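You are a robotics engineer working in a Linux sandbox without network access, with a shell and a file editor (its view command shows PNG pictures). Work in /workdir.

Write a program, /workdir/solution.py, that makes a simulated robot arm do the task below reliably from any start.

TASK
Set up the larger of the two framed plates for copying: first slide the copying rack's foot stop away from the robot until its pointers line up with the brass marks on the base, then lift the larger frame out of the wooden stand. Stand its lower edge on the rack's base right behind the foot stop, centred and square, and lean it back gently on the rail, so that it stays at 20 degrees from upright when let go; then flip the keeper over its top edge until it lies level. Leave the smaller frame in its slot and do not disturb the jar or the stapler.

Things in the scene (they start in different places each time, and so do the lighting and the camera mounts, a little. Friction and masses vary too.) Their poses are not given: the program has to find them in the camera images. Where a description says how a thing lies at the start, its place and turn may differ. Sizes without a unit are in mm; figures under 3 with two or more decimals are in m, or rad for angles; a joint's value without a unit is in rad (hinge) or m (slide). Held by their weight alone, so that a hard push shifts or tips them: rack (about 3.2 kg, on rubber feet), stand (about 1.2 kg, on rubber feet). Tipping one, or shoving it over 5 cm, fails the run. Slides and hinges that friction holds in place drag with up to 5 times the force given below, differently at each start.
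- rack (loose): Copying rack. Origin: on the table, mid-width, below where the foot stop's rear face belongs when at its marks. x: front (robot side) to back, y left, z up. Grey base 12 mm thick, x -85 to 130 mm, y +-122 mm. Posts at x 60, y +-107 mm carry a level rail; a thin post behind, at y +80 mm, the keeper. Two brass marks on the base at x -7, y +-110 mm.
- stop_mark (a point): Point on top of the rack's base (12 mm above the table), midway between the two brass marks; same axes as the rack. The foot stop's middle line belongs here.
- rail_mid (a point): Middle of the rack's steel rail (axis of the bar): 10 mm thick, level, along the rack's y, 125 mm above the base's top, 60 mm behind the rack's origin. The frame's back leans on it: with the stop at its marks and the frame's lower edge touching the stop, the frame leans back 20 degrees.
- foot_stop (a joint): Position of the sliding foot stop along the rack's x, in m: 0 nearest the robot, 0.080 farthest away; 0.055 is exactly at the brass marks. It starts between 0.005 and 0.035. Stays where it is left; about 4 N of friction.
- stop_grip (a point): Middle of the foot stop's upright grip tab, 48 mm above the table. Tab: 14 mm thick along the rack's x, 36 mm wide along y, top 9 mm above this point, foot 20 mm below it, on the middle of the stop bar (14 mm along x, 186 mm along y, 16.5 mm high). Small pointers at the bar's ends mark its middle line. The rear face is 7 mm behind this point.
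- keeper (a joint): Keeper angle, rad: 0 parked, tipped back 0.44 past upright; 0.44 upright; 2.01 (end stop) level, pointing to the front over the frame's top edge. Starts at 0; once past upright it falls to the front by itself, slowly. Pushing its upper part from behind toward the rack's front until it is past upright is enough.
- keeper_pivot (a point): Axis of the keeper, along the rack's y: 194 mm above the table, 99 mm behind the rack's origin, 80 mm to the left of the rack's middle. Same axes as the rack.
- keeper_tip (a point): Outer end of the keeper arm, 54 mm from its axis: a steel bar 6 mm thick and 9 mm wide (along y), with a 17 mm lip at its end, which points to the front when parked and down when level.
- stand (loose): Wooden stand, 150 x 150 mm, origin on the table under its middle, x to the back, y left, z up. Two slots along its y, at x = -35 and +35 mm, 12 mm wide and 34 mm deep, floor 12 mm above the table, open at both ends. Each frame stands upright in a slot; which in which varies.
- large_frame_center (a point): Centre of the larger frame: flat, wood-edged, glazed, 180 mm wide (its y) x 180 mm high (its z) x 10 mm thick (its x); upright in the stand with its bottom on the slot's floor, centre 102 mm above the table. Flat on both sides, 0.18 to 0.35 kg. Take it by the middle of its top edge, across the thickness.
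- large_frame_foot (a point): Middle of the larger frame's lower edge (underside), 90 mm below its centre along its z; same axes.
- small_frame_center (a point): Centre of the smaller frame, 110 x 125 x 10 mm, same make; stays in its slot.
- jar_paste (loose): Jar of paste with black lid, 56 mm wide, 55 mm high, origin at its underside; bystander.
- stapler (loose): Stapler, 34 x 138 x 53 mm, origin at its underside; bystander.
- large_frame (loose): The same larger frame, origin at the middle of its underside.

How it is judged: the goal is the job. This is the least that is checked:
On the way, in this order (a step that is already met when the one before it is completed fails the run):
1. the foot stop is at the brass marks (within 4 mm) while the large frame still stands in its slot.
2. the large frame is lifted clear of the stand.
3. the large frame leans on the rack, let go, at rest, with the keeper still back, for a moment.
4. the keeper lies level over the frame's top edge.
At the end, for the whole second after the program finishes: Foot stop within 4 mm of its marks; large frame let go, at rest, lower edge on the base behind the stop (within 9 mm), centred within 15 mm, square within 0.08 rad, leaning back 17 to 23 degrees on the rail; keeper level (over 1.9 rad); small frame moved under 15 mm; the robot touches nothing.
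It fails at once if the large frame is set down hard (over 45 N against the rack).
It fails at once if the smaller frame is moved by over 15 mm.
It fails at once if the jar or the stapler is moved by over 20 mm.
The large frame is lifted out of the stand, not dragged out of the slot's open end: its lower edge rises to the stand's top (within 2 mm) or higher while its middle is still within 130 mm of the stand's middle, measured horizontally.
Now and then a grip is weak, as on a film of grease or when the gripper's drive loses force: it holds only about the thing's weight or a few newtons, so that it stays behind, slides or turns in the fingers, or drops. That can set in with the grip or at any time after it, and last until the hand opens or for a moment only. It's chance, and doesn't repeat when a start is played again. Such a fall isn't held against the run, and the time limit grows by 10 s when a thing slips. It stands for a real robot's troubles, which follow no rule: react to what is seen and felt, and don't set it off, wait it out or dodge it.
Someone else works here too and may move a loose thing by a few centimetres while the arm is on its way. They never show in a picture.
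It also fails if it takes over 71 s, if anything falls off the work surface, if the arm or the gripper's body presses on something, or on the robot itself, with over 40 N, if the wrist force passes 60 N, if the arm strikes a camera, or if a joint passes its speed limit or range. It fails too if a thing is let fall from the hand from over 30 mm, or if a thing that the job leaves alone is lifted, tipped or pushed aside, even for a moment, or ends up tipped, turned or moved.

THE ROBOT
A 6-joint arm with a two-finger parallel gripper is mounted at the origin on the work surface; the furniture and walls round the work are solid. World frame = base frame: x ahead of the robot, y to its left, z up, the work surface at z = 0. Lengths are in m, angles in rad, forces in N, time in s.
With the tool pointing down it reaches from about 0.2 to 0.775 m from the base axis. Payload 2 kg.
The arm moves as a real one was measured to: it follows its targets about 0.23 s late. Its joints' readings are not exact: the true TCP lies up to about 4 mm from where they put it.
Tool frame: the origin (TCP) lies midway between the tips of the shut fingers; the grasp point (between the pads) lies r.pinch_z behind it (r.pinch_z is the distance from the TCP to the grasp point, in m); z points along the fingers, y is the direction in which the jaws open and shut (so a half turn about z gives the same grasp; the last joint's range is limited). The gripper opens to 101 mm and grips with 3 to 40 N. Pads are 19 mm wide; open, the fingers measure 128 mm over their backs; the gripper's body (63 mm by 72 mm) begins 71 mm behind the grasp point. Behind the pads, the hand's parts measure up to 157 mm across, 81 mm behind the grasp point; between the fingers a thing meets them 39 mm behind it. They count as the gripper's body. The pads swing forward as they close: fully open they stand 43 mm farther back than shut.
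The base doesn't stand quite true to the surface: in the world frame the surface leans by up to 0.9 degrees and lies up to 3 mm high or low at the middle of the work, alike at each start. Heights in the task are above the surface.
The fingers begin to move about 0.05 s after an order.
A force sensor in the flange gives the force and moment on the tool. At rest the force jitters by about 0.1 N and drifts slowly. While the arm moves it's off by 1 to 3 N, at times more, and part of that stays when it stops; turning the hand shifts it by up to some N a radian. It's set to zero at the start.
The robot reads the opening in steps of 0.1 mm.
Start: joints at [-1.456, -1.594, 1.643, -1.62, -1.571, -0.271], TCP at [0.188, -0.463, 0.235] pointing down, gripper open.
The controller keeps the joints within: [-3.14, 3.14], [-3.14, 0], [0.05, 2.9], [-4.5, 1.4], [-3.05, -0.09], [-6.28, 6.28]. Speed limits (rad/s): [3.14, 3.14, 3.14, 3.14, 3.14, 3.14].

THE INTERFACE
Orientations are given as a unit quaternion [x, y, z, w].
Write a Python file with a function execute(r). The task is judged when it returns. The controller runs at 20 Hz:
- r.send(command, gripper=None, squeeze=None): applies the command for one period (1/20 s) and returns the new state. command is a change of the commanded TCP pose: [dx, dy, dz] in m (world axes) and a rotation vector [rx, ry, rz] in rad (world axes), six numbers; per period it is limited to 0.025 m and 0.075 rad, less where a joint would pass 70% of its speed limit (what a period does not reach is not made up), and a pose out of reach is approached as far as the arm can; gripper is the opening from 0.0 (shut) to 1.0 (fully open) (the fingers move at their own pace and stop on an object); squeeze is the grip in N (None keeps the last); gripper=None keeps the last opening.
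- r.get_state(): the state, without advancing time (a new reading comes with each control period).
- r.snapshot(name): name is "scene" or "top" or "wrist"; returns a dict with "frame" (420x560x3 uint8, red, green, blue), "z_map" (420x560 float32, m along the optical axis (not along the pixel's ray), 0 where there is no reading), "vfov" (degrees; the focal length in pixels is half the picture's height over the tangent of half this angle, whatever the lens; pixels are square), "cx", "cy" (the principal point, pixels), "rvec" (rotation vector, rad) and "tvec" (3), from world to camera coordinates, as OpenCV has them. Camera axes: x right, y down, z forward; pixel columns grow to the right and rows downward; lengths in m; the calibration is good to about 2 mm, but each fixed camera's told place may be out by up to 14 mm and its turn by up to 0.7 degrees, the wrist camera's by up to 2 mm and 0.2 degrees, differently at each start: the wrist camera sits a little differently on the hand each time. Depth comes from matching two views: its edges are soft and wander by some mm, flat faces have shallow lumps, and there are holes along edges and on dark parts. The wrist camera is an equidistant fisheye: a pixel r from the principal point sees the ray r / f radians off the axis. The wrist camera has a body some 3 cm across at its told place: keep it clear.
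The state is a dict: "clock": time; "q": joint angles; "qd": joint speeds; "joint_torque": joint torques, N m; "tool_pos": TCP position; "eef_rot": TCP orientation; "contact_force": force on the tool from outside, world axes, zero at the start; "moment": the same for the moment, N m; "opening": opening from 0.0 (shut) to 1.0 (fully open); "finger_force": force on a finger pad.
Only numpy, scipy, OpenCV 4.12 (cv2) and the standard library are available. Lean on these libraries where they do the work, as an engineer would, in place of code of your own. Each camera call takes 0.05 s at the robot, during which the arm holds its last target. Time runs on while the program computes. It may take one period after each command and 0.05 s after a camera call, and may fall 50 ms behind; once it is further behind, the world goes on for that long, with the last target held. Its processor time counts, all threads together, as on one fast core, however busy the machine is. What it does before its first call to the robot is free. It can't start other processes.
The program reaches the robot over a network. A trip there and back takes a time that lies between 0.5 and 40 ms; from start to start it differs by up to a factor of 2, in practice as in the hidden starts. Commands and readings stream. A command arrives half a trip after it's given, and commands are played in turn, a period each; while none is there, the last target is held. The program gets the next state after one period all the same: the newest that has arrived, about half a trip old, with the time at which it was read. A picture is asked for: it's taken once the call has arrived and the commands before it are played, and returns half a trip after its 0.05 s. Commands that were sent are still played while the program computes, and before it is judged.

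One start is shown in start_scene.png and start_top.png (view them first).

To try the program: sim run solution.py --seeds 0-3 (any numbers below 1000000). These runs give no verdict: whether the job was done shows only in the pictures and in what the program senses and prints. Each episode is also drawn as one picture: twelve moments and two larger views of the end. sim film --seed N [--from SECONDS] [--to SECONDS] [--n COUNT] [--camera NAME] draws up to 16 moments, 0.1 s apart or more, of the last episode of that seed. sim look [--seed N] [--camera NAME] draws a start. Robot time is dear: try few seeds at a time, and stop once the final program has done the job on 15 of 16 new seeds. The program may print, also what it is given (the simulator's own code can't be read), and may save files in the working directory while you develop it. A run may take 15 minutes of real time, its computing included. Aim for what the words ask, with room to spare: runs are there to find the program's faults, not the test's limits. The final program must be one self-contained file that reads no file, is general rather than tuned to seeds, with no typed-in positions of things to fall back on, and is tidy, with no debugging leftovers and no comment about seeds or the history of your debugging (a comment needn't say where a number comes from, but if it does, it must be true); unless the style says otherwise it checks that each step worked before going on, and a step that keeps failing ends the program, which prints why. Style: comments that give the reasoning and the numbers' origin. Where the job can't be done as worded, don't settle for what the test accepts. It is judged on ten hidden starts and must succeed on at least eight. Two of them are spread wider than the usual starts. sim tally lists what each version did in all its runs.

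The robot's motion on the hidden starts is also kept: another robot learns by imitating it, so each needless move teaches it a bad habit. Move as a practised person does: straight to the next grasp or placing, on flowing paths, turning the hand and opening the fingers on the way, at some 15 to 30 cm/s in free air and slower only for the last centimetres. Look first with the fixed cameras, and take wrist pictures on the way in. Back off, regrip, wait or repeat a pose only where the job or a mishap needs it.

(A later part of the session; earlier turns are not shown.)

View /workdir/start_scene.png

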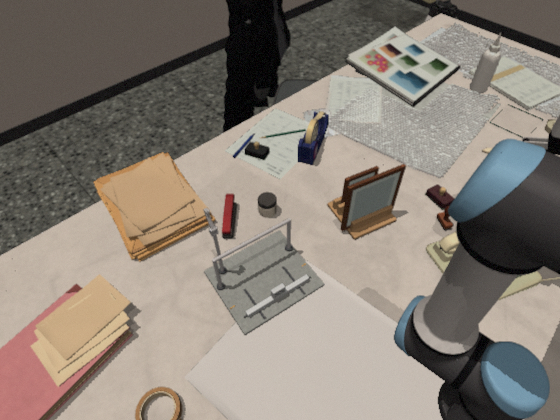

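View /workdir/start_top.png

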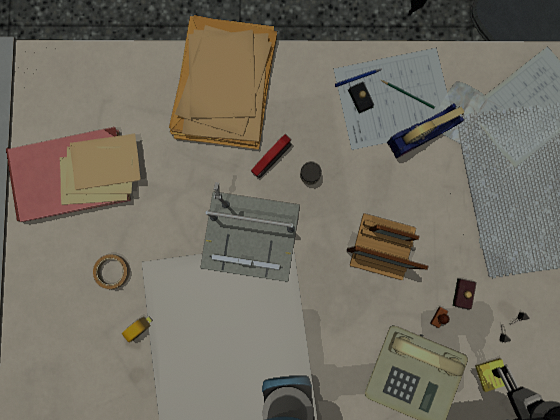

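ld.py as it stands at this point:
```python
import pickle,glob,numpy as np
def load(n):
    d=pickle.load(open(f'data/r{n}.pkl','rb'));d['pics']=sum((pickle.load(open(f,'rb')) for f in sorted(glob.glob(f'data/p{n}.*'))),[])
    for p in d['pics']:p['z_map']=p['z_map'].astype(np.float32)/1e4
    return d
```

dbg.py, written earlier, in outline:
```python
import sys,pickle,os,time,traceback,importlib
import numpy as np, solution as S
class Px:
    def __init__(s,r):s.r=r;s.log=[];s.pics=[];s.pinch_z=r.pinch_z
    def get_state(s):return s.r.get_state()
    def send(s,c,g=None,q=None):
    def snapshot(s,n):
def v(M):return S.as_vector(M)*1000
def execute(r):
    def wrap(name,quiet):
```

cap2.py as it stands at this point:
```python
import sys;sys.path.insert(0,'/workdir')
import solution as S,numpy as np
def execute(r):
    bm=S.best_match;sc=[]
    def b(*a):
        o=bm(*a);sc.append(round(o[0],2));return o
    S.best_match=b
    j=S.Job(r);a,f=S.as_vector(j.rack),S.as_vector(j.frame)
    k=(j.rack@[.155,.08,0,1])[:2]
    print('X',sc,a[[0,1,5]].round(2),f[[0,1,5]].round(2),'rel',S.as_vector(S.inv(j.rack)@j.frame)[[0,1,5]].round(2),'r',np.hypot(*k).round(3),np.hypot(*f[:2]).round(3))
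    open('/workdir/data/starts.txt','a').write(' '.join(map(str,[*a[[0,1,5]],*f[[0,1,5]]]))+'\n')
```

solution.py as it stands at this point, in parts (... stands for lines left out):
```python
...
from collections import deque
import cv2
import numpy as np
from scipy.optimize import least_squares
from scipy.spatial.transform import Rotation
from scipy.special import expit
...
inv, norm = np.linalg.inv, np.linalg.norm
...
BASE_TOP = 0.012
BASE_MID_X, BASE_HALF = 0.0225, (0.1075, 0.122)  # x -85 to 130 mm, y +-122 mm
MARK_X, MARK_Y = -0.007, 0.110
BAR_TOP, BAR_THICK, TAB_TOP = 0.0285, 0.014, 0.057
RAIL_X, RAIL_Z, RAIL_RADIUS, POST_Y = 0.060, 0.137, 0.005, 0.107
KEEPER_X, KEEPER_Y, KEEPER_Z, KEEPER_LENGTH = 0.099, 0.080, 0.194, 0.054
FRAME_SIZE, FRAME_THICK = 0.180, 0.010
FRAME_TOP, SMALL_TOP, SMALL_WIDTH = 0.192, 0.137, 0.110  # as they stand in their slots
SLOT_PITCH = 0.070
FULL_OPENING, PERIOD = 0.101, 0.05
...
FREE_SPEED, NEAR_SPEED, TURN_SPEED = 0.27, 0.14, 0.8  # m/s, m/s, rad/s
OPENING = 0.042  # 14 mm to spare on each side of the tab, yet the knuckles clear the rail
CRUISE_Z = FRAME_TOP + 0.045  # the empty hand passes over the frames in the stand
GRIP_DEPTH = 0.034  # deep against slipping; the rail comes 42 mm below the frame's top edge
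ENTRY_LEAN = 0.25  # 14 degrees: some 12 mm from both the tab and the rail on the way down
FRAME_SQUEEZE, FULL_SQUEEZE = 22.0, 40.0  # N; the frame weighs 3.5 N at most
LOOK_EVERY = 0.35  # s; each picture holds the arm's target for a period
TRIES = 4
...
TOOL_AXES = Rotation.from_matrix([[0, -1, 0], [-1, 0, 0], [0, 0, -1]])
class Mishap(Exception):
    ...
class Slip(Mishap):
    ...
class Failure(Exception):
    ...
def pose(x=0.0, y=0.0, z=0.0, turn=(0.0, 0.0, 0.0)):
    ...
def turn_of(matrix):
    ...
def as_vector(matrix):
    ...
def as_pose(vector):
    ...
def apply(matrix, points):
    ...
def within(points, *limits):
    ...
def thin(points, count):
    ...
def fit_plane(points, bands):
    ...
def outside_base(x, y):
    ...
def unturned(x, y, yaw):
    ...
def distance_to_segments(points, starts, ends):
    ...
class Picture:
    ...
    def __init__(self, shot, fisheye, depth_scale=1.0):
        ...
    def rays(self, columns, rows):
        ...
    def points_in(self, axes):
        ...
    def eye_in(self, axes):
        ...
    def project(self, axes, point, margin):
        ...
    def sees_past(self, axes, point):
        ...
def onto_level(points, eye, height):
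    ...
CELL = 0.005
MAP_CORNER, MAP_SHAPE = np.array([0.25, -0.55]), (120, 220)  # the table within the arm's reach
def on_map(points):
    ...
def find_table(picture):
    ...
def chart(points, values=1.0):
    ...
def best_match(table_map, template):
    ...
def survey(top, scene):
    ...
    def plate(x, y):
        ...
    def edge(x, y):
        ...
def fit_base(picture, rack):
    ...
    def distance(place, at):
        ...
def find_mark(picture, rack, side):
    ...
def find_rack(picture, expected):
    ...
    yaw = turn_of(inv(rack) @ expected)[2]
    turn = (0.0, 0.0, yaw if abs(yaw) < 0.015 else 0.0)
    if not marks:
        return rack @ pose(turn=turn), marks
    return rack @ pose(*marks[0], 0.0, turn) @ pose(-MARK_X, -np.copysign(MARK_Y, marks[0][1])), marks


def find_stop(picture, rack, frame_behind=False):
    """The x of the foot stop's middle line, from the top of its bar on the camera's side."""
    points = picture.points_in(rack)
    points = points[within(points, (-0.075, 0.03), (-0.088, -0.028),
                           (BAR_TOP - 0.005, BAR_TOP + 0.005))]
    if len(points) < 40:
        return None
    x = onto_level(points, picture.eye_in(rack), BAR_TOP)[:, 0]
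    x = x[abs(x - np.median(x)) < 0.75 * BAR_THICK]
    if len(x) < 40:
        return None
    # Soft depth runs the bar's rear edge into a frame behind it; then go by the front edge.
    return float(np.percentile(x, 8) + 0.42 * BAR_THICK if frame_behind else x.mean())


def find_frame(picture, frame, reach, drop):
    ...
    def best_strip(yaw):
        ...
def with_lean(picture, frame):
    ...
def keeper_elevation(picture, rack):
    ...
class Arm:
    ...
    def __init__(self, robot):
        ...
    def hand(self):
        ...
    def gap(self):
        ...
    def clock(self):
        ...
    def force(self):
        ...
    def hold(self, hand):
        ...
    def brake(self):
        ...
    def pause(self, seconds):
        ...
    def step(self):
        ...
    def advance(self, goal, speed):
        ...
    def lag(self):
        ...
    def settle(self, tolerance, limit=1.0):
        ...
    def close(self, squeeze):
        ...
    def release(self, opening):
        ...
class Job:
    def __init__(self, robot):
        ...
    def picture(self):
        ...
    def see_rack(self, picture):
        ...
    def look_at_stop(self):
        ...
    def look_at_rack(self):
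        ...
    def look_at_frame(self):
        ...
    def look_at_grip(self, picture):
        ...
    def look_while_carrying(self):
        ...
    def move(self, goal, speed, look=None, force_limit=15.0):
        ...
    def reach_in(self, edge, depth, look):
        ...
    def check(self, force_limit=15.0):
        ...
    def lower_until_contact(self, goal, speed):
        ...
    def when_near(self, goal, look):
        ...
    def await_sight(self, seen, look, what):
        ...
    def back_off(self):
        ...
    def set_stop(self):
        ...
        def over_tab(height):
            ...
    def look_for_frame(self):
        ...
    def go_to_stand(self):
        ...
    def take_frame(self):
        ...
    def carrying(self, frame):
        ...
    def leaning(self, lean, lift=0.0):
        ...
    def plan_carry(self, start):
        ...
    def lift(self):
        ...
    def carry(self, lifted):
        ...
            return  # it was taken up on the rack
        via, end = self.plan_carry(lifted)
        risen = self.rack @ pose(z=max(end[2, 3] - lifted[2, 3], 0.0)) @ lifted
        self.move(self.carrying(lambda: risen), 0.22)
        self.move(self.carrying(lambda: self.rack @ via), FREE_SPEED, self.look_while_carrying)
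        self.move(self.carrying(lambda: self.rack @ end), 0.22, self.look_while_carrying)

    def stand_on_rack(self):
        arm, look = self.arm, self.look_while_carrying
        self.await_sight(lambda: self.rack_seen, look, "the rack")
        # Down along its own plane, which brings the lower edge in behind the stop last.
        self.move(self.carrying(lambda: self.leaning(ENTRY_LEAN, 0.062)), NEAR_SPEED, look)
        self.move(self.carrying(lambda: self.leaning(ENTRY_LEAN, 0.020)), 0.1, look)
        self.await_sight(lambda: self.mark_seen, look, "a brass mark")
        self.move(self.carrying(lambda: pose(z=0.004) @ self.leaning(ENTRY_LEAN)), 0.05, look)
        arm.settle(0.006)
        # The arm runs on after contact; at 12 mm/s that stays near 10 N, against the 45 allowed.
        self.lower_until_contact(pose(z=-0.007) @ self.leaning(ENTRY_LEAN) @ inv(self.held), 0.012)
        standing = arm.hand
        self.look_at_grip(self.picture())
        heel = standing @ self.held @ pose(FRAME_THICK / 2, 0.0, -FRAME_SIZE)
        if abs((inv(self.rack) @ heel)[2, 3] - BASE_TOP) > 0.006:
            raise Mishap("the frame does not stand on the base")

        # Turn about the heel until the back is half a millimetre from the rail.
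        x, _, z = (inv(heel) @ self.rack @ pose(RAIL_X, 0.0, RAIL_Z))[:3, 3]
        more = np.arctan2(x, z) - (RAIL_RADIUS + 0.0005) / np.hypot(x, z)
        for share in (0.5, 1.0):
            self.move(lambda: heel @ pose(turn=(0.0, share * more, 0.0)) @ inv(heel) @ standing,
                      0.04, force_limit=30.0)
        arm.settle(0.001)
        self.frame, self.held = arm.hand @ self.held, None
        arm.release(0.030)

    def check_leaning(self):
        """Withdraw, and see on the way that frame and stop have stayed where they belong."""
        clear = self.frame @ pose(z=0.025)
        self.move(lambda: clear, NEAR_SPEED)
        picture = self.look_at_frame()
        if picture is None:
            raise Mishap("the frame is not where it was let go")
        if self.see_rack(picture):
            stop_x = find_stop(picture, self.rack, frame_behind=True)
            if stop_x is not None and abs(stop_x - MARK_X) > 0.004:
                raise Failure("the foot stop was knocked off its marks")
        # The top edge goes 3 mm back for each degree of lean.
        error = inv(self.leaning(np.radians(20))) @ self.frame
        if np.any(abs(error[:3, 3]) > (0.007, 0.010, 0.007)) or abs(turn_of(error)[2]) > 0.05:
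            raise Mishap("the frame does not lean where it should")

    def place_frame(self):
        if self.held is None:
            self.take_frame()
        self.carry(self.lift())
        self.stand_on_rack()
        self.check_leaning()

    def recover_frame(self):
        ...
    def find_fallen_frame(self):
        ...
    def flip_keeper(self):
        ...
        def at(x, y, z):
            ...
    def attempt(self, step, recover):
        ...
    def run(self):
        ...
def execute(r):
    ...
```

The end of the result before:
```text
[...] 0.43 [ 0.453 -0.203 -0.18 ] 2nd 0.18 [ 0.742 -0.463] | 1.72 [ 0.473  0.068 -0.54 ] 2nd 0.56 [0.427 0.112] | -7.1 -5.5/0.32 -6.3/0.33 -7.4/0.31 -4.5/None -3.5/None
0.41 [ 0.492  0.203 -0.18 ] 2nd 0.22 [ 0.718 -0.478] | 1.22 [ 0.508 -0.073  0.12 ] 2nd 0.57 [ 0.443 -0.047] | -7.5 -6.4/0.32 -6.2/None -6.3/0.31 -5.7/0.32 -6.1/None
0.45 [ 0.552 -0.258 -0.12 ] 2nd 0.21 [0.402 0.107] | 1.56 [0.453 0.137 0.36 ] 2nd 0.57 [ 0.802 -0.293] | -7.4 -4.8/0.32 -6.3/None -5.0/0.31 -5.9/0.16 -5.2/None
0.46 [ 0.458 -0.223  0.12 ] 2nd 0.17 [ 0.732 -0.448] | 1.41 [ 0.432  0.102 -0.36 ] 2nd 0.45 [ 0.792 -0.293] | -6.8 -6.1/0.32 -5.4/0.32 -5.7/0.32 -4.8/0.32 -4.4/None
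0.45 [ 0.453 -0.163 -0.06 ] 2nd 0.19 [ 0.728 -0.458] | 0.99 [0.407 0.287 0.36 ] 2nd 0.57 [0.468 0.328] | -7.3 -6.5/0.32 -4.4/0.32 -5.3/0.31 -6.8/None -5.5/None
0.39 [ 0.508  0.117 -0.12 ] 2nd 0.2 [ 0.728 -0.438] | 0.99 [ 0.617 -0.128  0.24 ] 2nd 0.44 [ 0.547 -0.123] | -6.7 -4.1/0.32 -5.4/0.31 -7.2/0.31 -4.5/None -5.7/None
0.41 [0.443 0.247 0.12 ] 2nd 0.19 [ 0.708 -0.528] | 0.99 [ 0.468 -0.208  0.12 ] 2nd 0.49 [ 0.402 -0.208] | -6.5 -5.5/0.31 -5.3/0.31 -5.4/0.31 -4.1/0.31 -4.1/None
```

```bash
cd /workdir; cat > rect.py <<'E'
from solution import *
from ld import load
import glob,sys,os
def rect(P,r,z,xs,ys):
    X,Y=np.meshgrid(xs,ys);Q=apply(inv(P.camera)@r,np.c_[X.ravel(),Y.ravel(),np.full(X.size,z)])
    o=np.hypot(Q[:,0],Q[:,1]);uv=P.centre+P.focal*(np.arctan2(o,Q[:,2])/o)[:,None]*Q[:,:2]
    return cv2.remap(P.colour,uv.reshape(*X.shape,2).astype(np.float32),None,cv2.INTER_CUBIC)
cols=[]
for f in sorted(glob.glob('data/r*.pkl'),key=os.path.getmtime)[-12:]:
    n=f[6:-4];d=load(n);col=[]
    for key in('look_at_stop','look_at_frame'):
        i=[int(e.split()[1][1:]) for e in d['ev'] if key in e][-1]
        P=Picture(d['pics'][i],True,d['scale']);r,m=find_rack(P,d['rack'])
        xs=np.arange(-.027,.013,.00025)
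        im=np.vstack([rect(P,r,.012,xs,np.arange(-.124,-.102,.00025)),rect(P,r,BAR_TOP,xs,np.arange(-.106,-.05,.00025))])
        g=im[-130:].astype(float).sum(2).mean(0);gr=np.gradient(g);k=np.arange(len(g))
        a=np.argmax(gr*((k>30)&(k<75)));b=np.argmin(gr*((k>85)&(k<135)));print(n,key,round((xs[a]+xs[b])*500,1),round((xs[b]-xs[a])*1000,1),end='   ')
        im=np.clip(im*(200/np.percentile(im,97)),0,255).astype(np.uint8);im[::6,80]=(255,0,0);im[100::6,[52,108]]=(0,0,255);col.append(im[...,::-1])
    print(round(d['stop']*1000,1));cols.append(np.vstack(col))
cv2.imwrite('pics/a.png',np.hstack(cols))
E
python3 rect.py
```

View /workdir/pics/a.png

```text
557_-265 look_at_stop -6.9 12.8   557_-265 look_at_frame -6.4 12.8   -7.4
530_-260 look_at_stop -8.9 8.3   530_-260 look_at_frame -3.9 17.3   -7.0
424_227 look_at_stop -6.2 13.0   424_227 look_at_frame -5.1 12.8   -6.5
465_-200 look_at_stop -6.6 13.3   465_-200 look_at_frame -5.9 12.8   -6.8
525_154 look_at_stop -6.9 13.3   525_154 look_at_frame -5.9 12.8   -7.1
507_179 look_at_stop -7.2 13.0   507_179 look_at_frame -6.4 13.3   -7.6
576_113 look_at_stop -7.0 13.0   576_113 look_at_frame -6.4 12.8   -7.3
462_-174 look_at_stop -7.2 13.0   462_-174 look_at_frame -6.1 12.8   -7.3
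563_128 look_at_stop -7.0 13.0   563_128 look_at_frame -5.9 12.8   -7.1
460_-206 look_at_stop -6.7 13.0   460_-206 look_at_frame -5.6 13.8   -7.1
522_216 look_at_stop -7.9 14.3   522_216 look_at_frame -6.9 12.8   -7.5
510_110 look_at_stop -6.5 13.0   510_110 look_at_frame -3.5 17.5   -6.7
```

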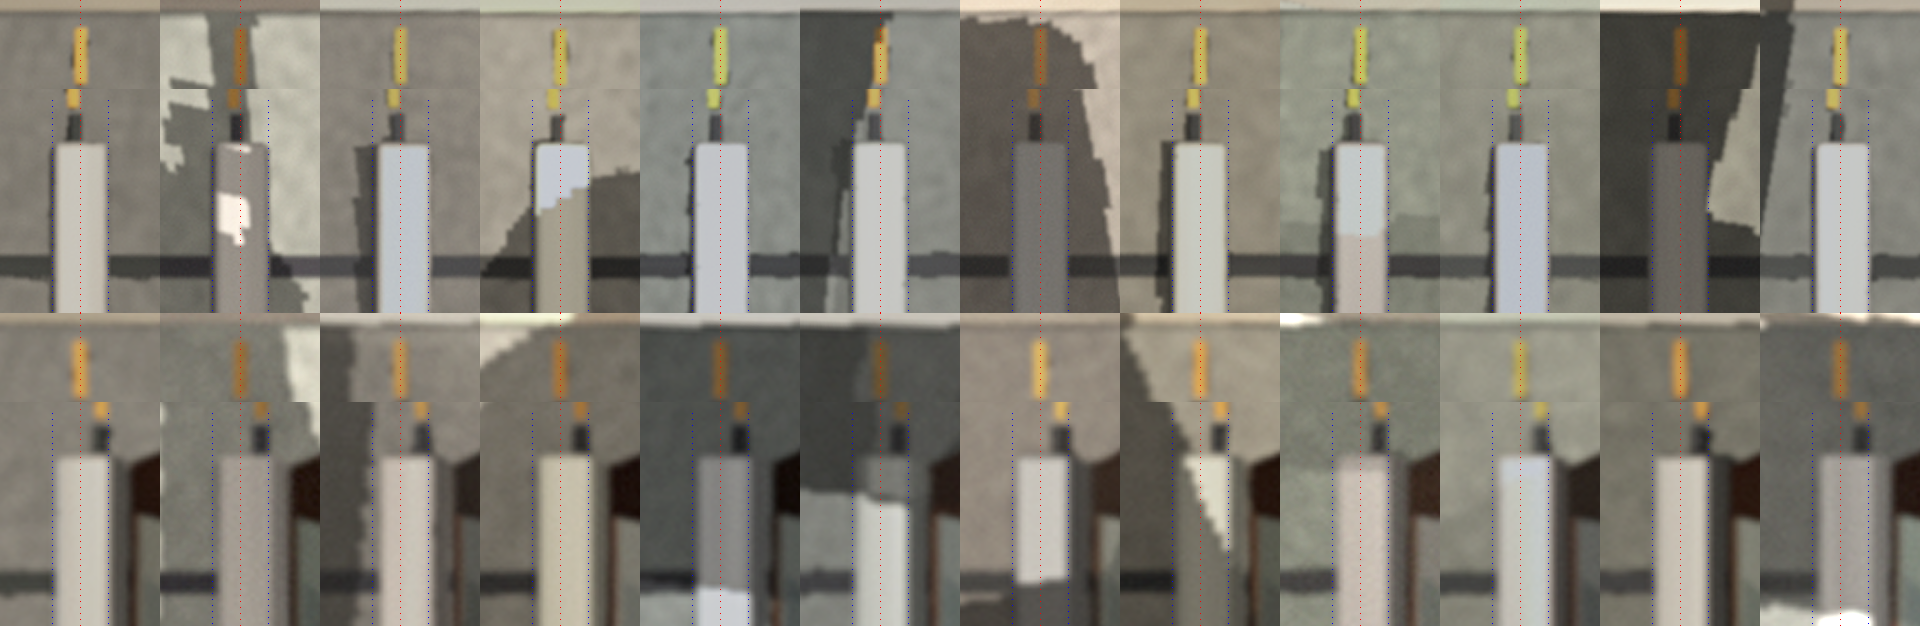

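```bash
cd /workdir; python3 - <<'E'
s=open('solution.py').read()
def rep(a,b):
    global s
    assert s.count(a)==1,(s.count(a),a)
    s=s.replace(a,b)
rep("def find_stop(picture, rack, frame_behind=False):","def find_stop(picture, rack):")
rep('''    if len(x) < 40:
        return None
    # Soft depth runs the bar's rear edge into a frame behind it; then go by the front edge.
    return float(np.percentile(x, 8) + 0.42 * BAR_THICK if frame_behind else x.mean())
''','''    return float(x.mean()) if len(x) >= 40 else None
''')
rep('''        if self.see_rack(picture):
            stop_x = find_stop(picture, self.rack, frame_behind=True)
            if stop_x is not None and abs(stop_x - MARK_X) > 0.004:
                raise Failure("the foot stop was knocked off its marks")
''','''        # Soft depth runs the bar into the frame behind it: it may read 4 mm too far back.
        stop_x = find_stop(picture, self.rack) if self.see_rack(picture) else None
        if stop_x is not None and not -0.004 < stop_x - MARK_X < 0.008:
            raise Failure("the foot stop was knocked off its marks")
''')
open('solution.py','w').write(s)
T='''import sys;sys.path.insert(0,'/workdir')
import dbg,solution as S,numpy as np
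WHEN,DELAY,DUR,KIND=%r
def hook(p):
    t0=[None];f=getattr(S.Job,WHEN)
    def g(self,*a):
        if t0[0] is None:t0[0]=self.arm.clock+DELAY;print('inject',KIND,round(t0[0],2))
        return f(self,*a)
    setattr(S.Job,WHEN,g);send=p.send
    def s(c,gr,q):
        on=t0[0] is not None and t0[0]<=p.get_state()['clock']<t0[0]+DUR
        st=dict(send(c,(.14 if KIND=='open' else .105) if on and KIND in('open','loose') else gr,q))
        if on and KIND=='ff':st['finger_force']=8.
        if on and KIND=='bump':st['contact_force']=st['contact_force']+[0,0,22]
        return st
    p.send=s
S.HOOK=hook
execute=dbg.execute
'''
for k,v in dict(A=('stand_on_rack',1.0,.4,'open'),B=('stand_on_rack',.5,.4,'open'),C=('carry',.8,.049,'loose'),D=('lift',.4,.1,'ff'),E=('stand_on_rack',.9,.06,'bump')).items():open(f'inj{k}.py','w').write(T%(v,))
E
rm data/[rp]*; i=124; for k in A B C D E; do sim run inj$k.py --seeds $i | grep -v '^1 run'; i=$((i+1)); done
```

```text
seed 124: stopped at 13.47 s: the force at the wrist passed 60 N (13.47 s, 0.12 s of it while the program computed)
  peaks (forces smoothed over 0.04 s; joint_speed as a share of its limit): {'wrist_N': 60.63, 'joint_speed': 0.32}
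  printed:
    inject open 12.84
seed 124 drawn, picture: /workdir/pics/film_69_124.png
seed 125: ran (30.04 s, 0.08 s of it while the program computed)
  peaks (forces smoothed over 0.04 s; joint_speed as a share of its limit): {'wrist_N': 54.24, 'joint_speed': 0.37}; upsets: ['rack was moved 32 mm at 2.3 s']
  printed:
    11.2 s: the frame slid out of the fingers; trying again.
    inject open 16.72
    18.3 s: the frame slid out of the fingers; trying again.
    saved 609_-128 scale 0.9996 stop -7.5 frame [ 65.4   0.3 182.9   0.  341.   -1.7]
seed 125 drawn, picture: /workdir/pics/film_70_125.png
seed 126: ran (20.27 s, 0.17 s of it while the program computed)
  peaks (forces smoothed over 0.04 s; joint_speed as a share of its limit): {'wrist_N': 16.49, 'joint_speed': 0.3}; upsets: ['rack was moved 18 mm at 2.1 s']
  printed:
    inject loose 10.44
    saved 520_-202 scale 0.9956 stop -7.0 frame [ 65.4   1.  182.2   5.8 334.6  -2.9]
seed 126 drawn, picture: /workdir/pics/film_71_126.png
seed 127: ran (19.97 s, 0.12 s of it while the program computed)
  peaks (forces smoothed over 0.04 s; joint_speed as a share of its limit): {'wrist_N': 20.32, 'joint_speed': 0.29}
  printed:
    inject ff 9.7
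    saved 555_-129 scale 1.0001 stop -7.6 frame [ 64.7  -0.2 181.9   3.5 340.   -2.8]
seed 127 drawn, picture: /workdir/pics/film_72_127.png
seed 128: ran (24.67 s, 0.15 s of it while the program computed)
  peaks (forces smoothed over 0.04 s; joint_speed as a share of its limit): {'wrist_N': 16.46, 'joint_speed': 0.33}
  printed:
    inject bump 14.48
    14.5 s: the hand met something; trying again.
    saved 460_206 scale 0.9981 stop -7.0 frame [ 65.8  -0.5 184.    4.7 331.2  -4.8]
seed 128 drawn, picture: /workdir/pics/film_73_128.png
```

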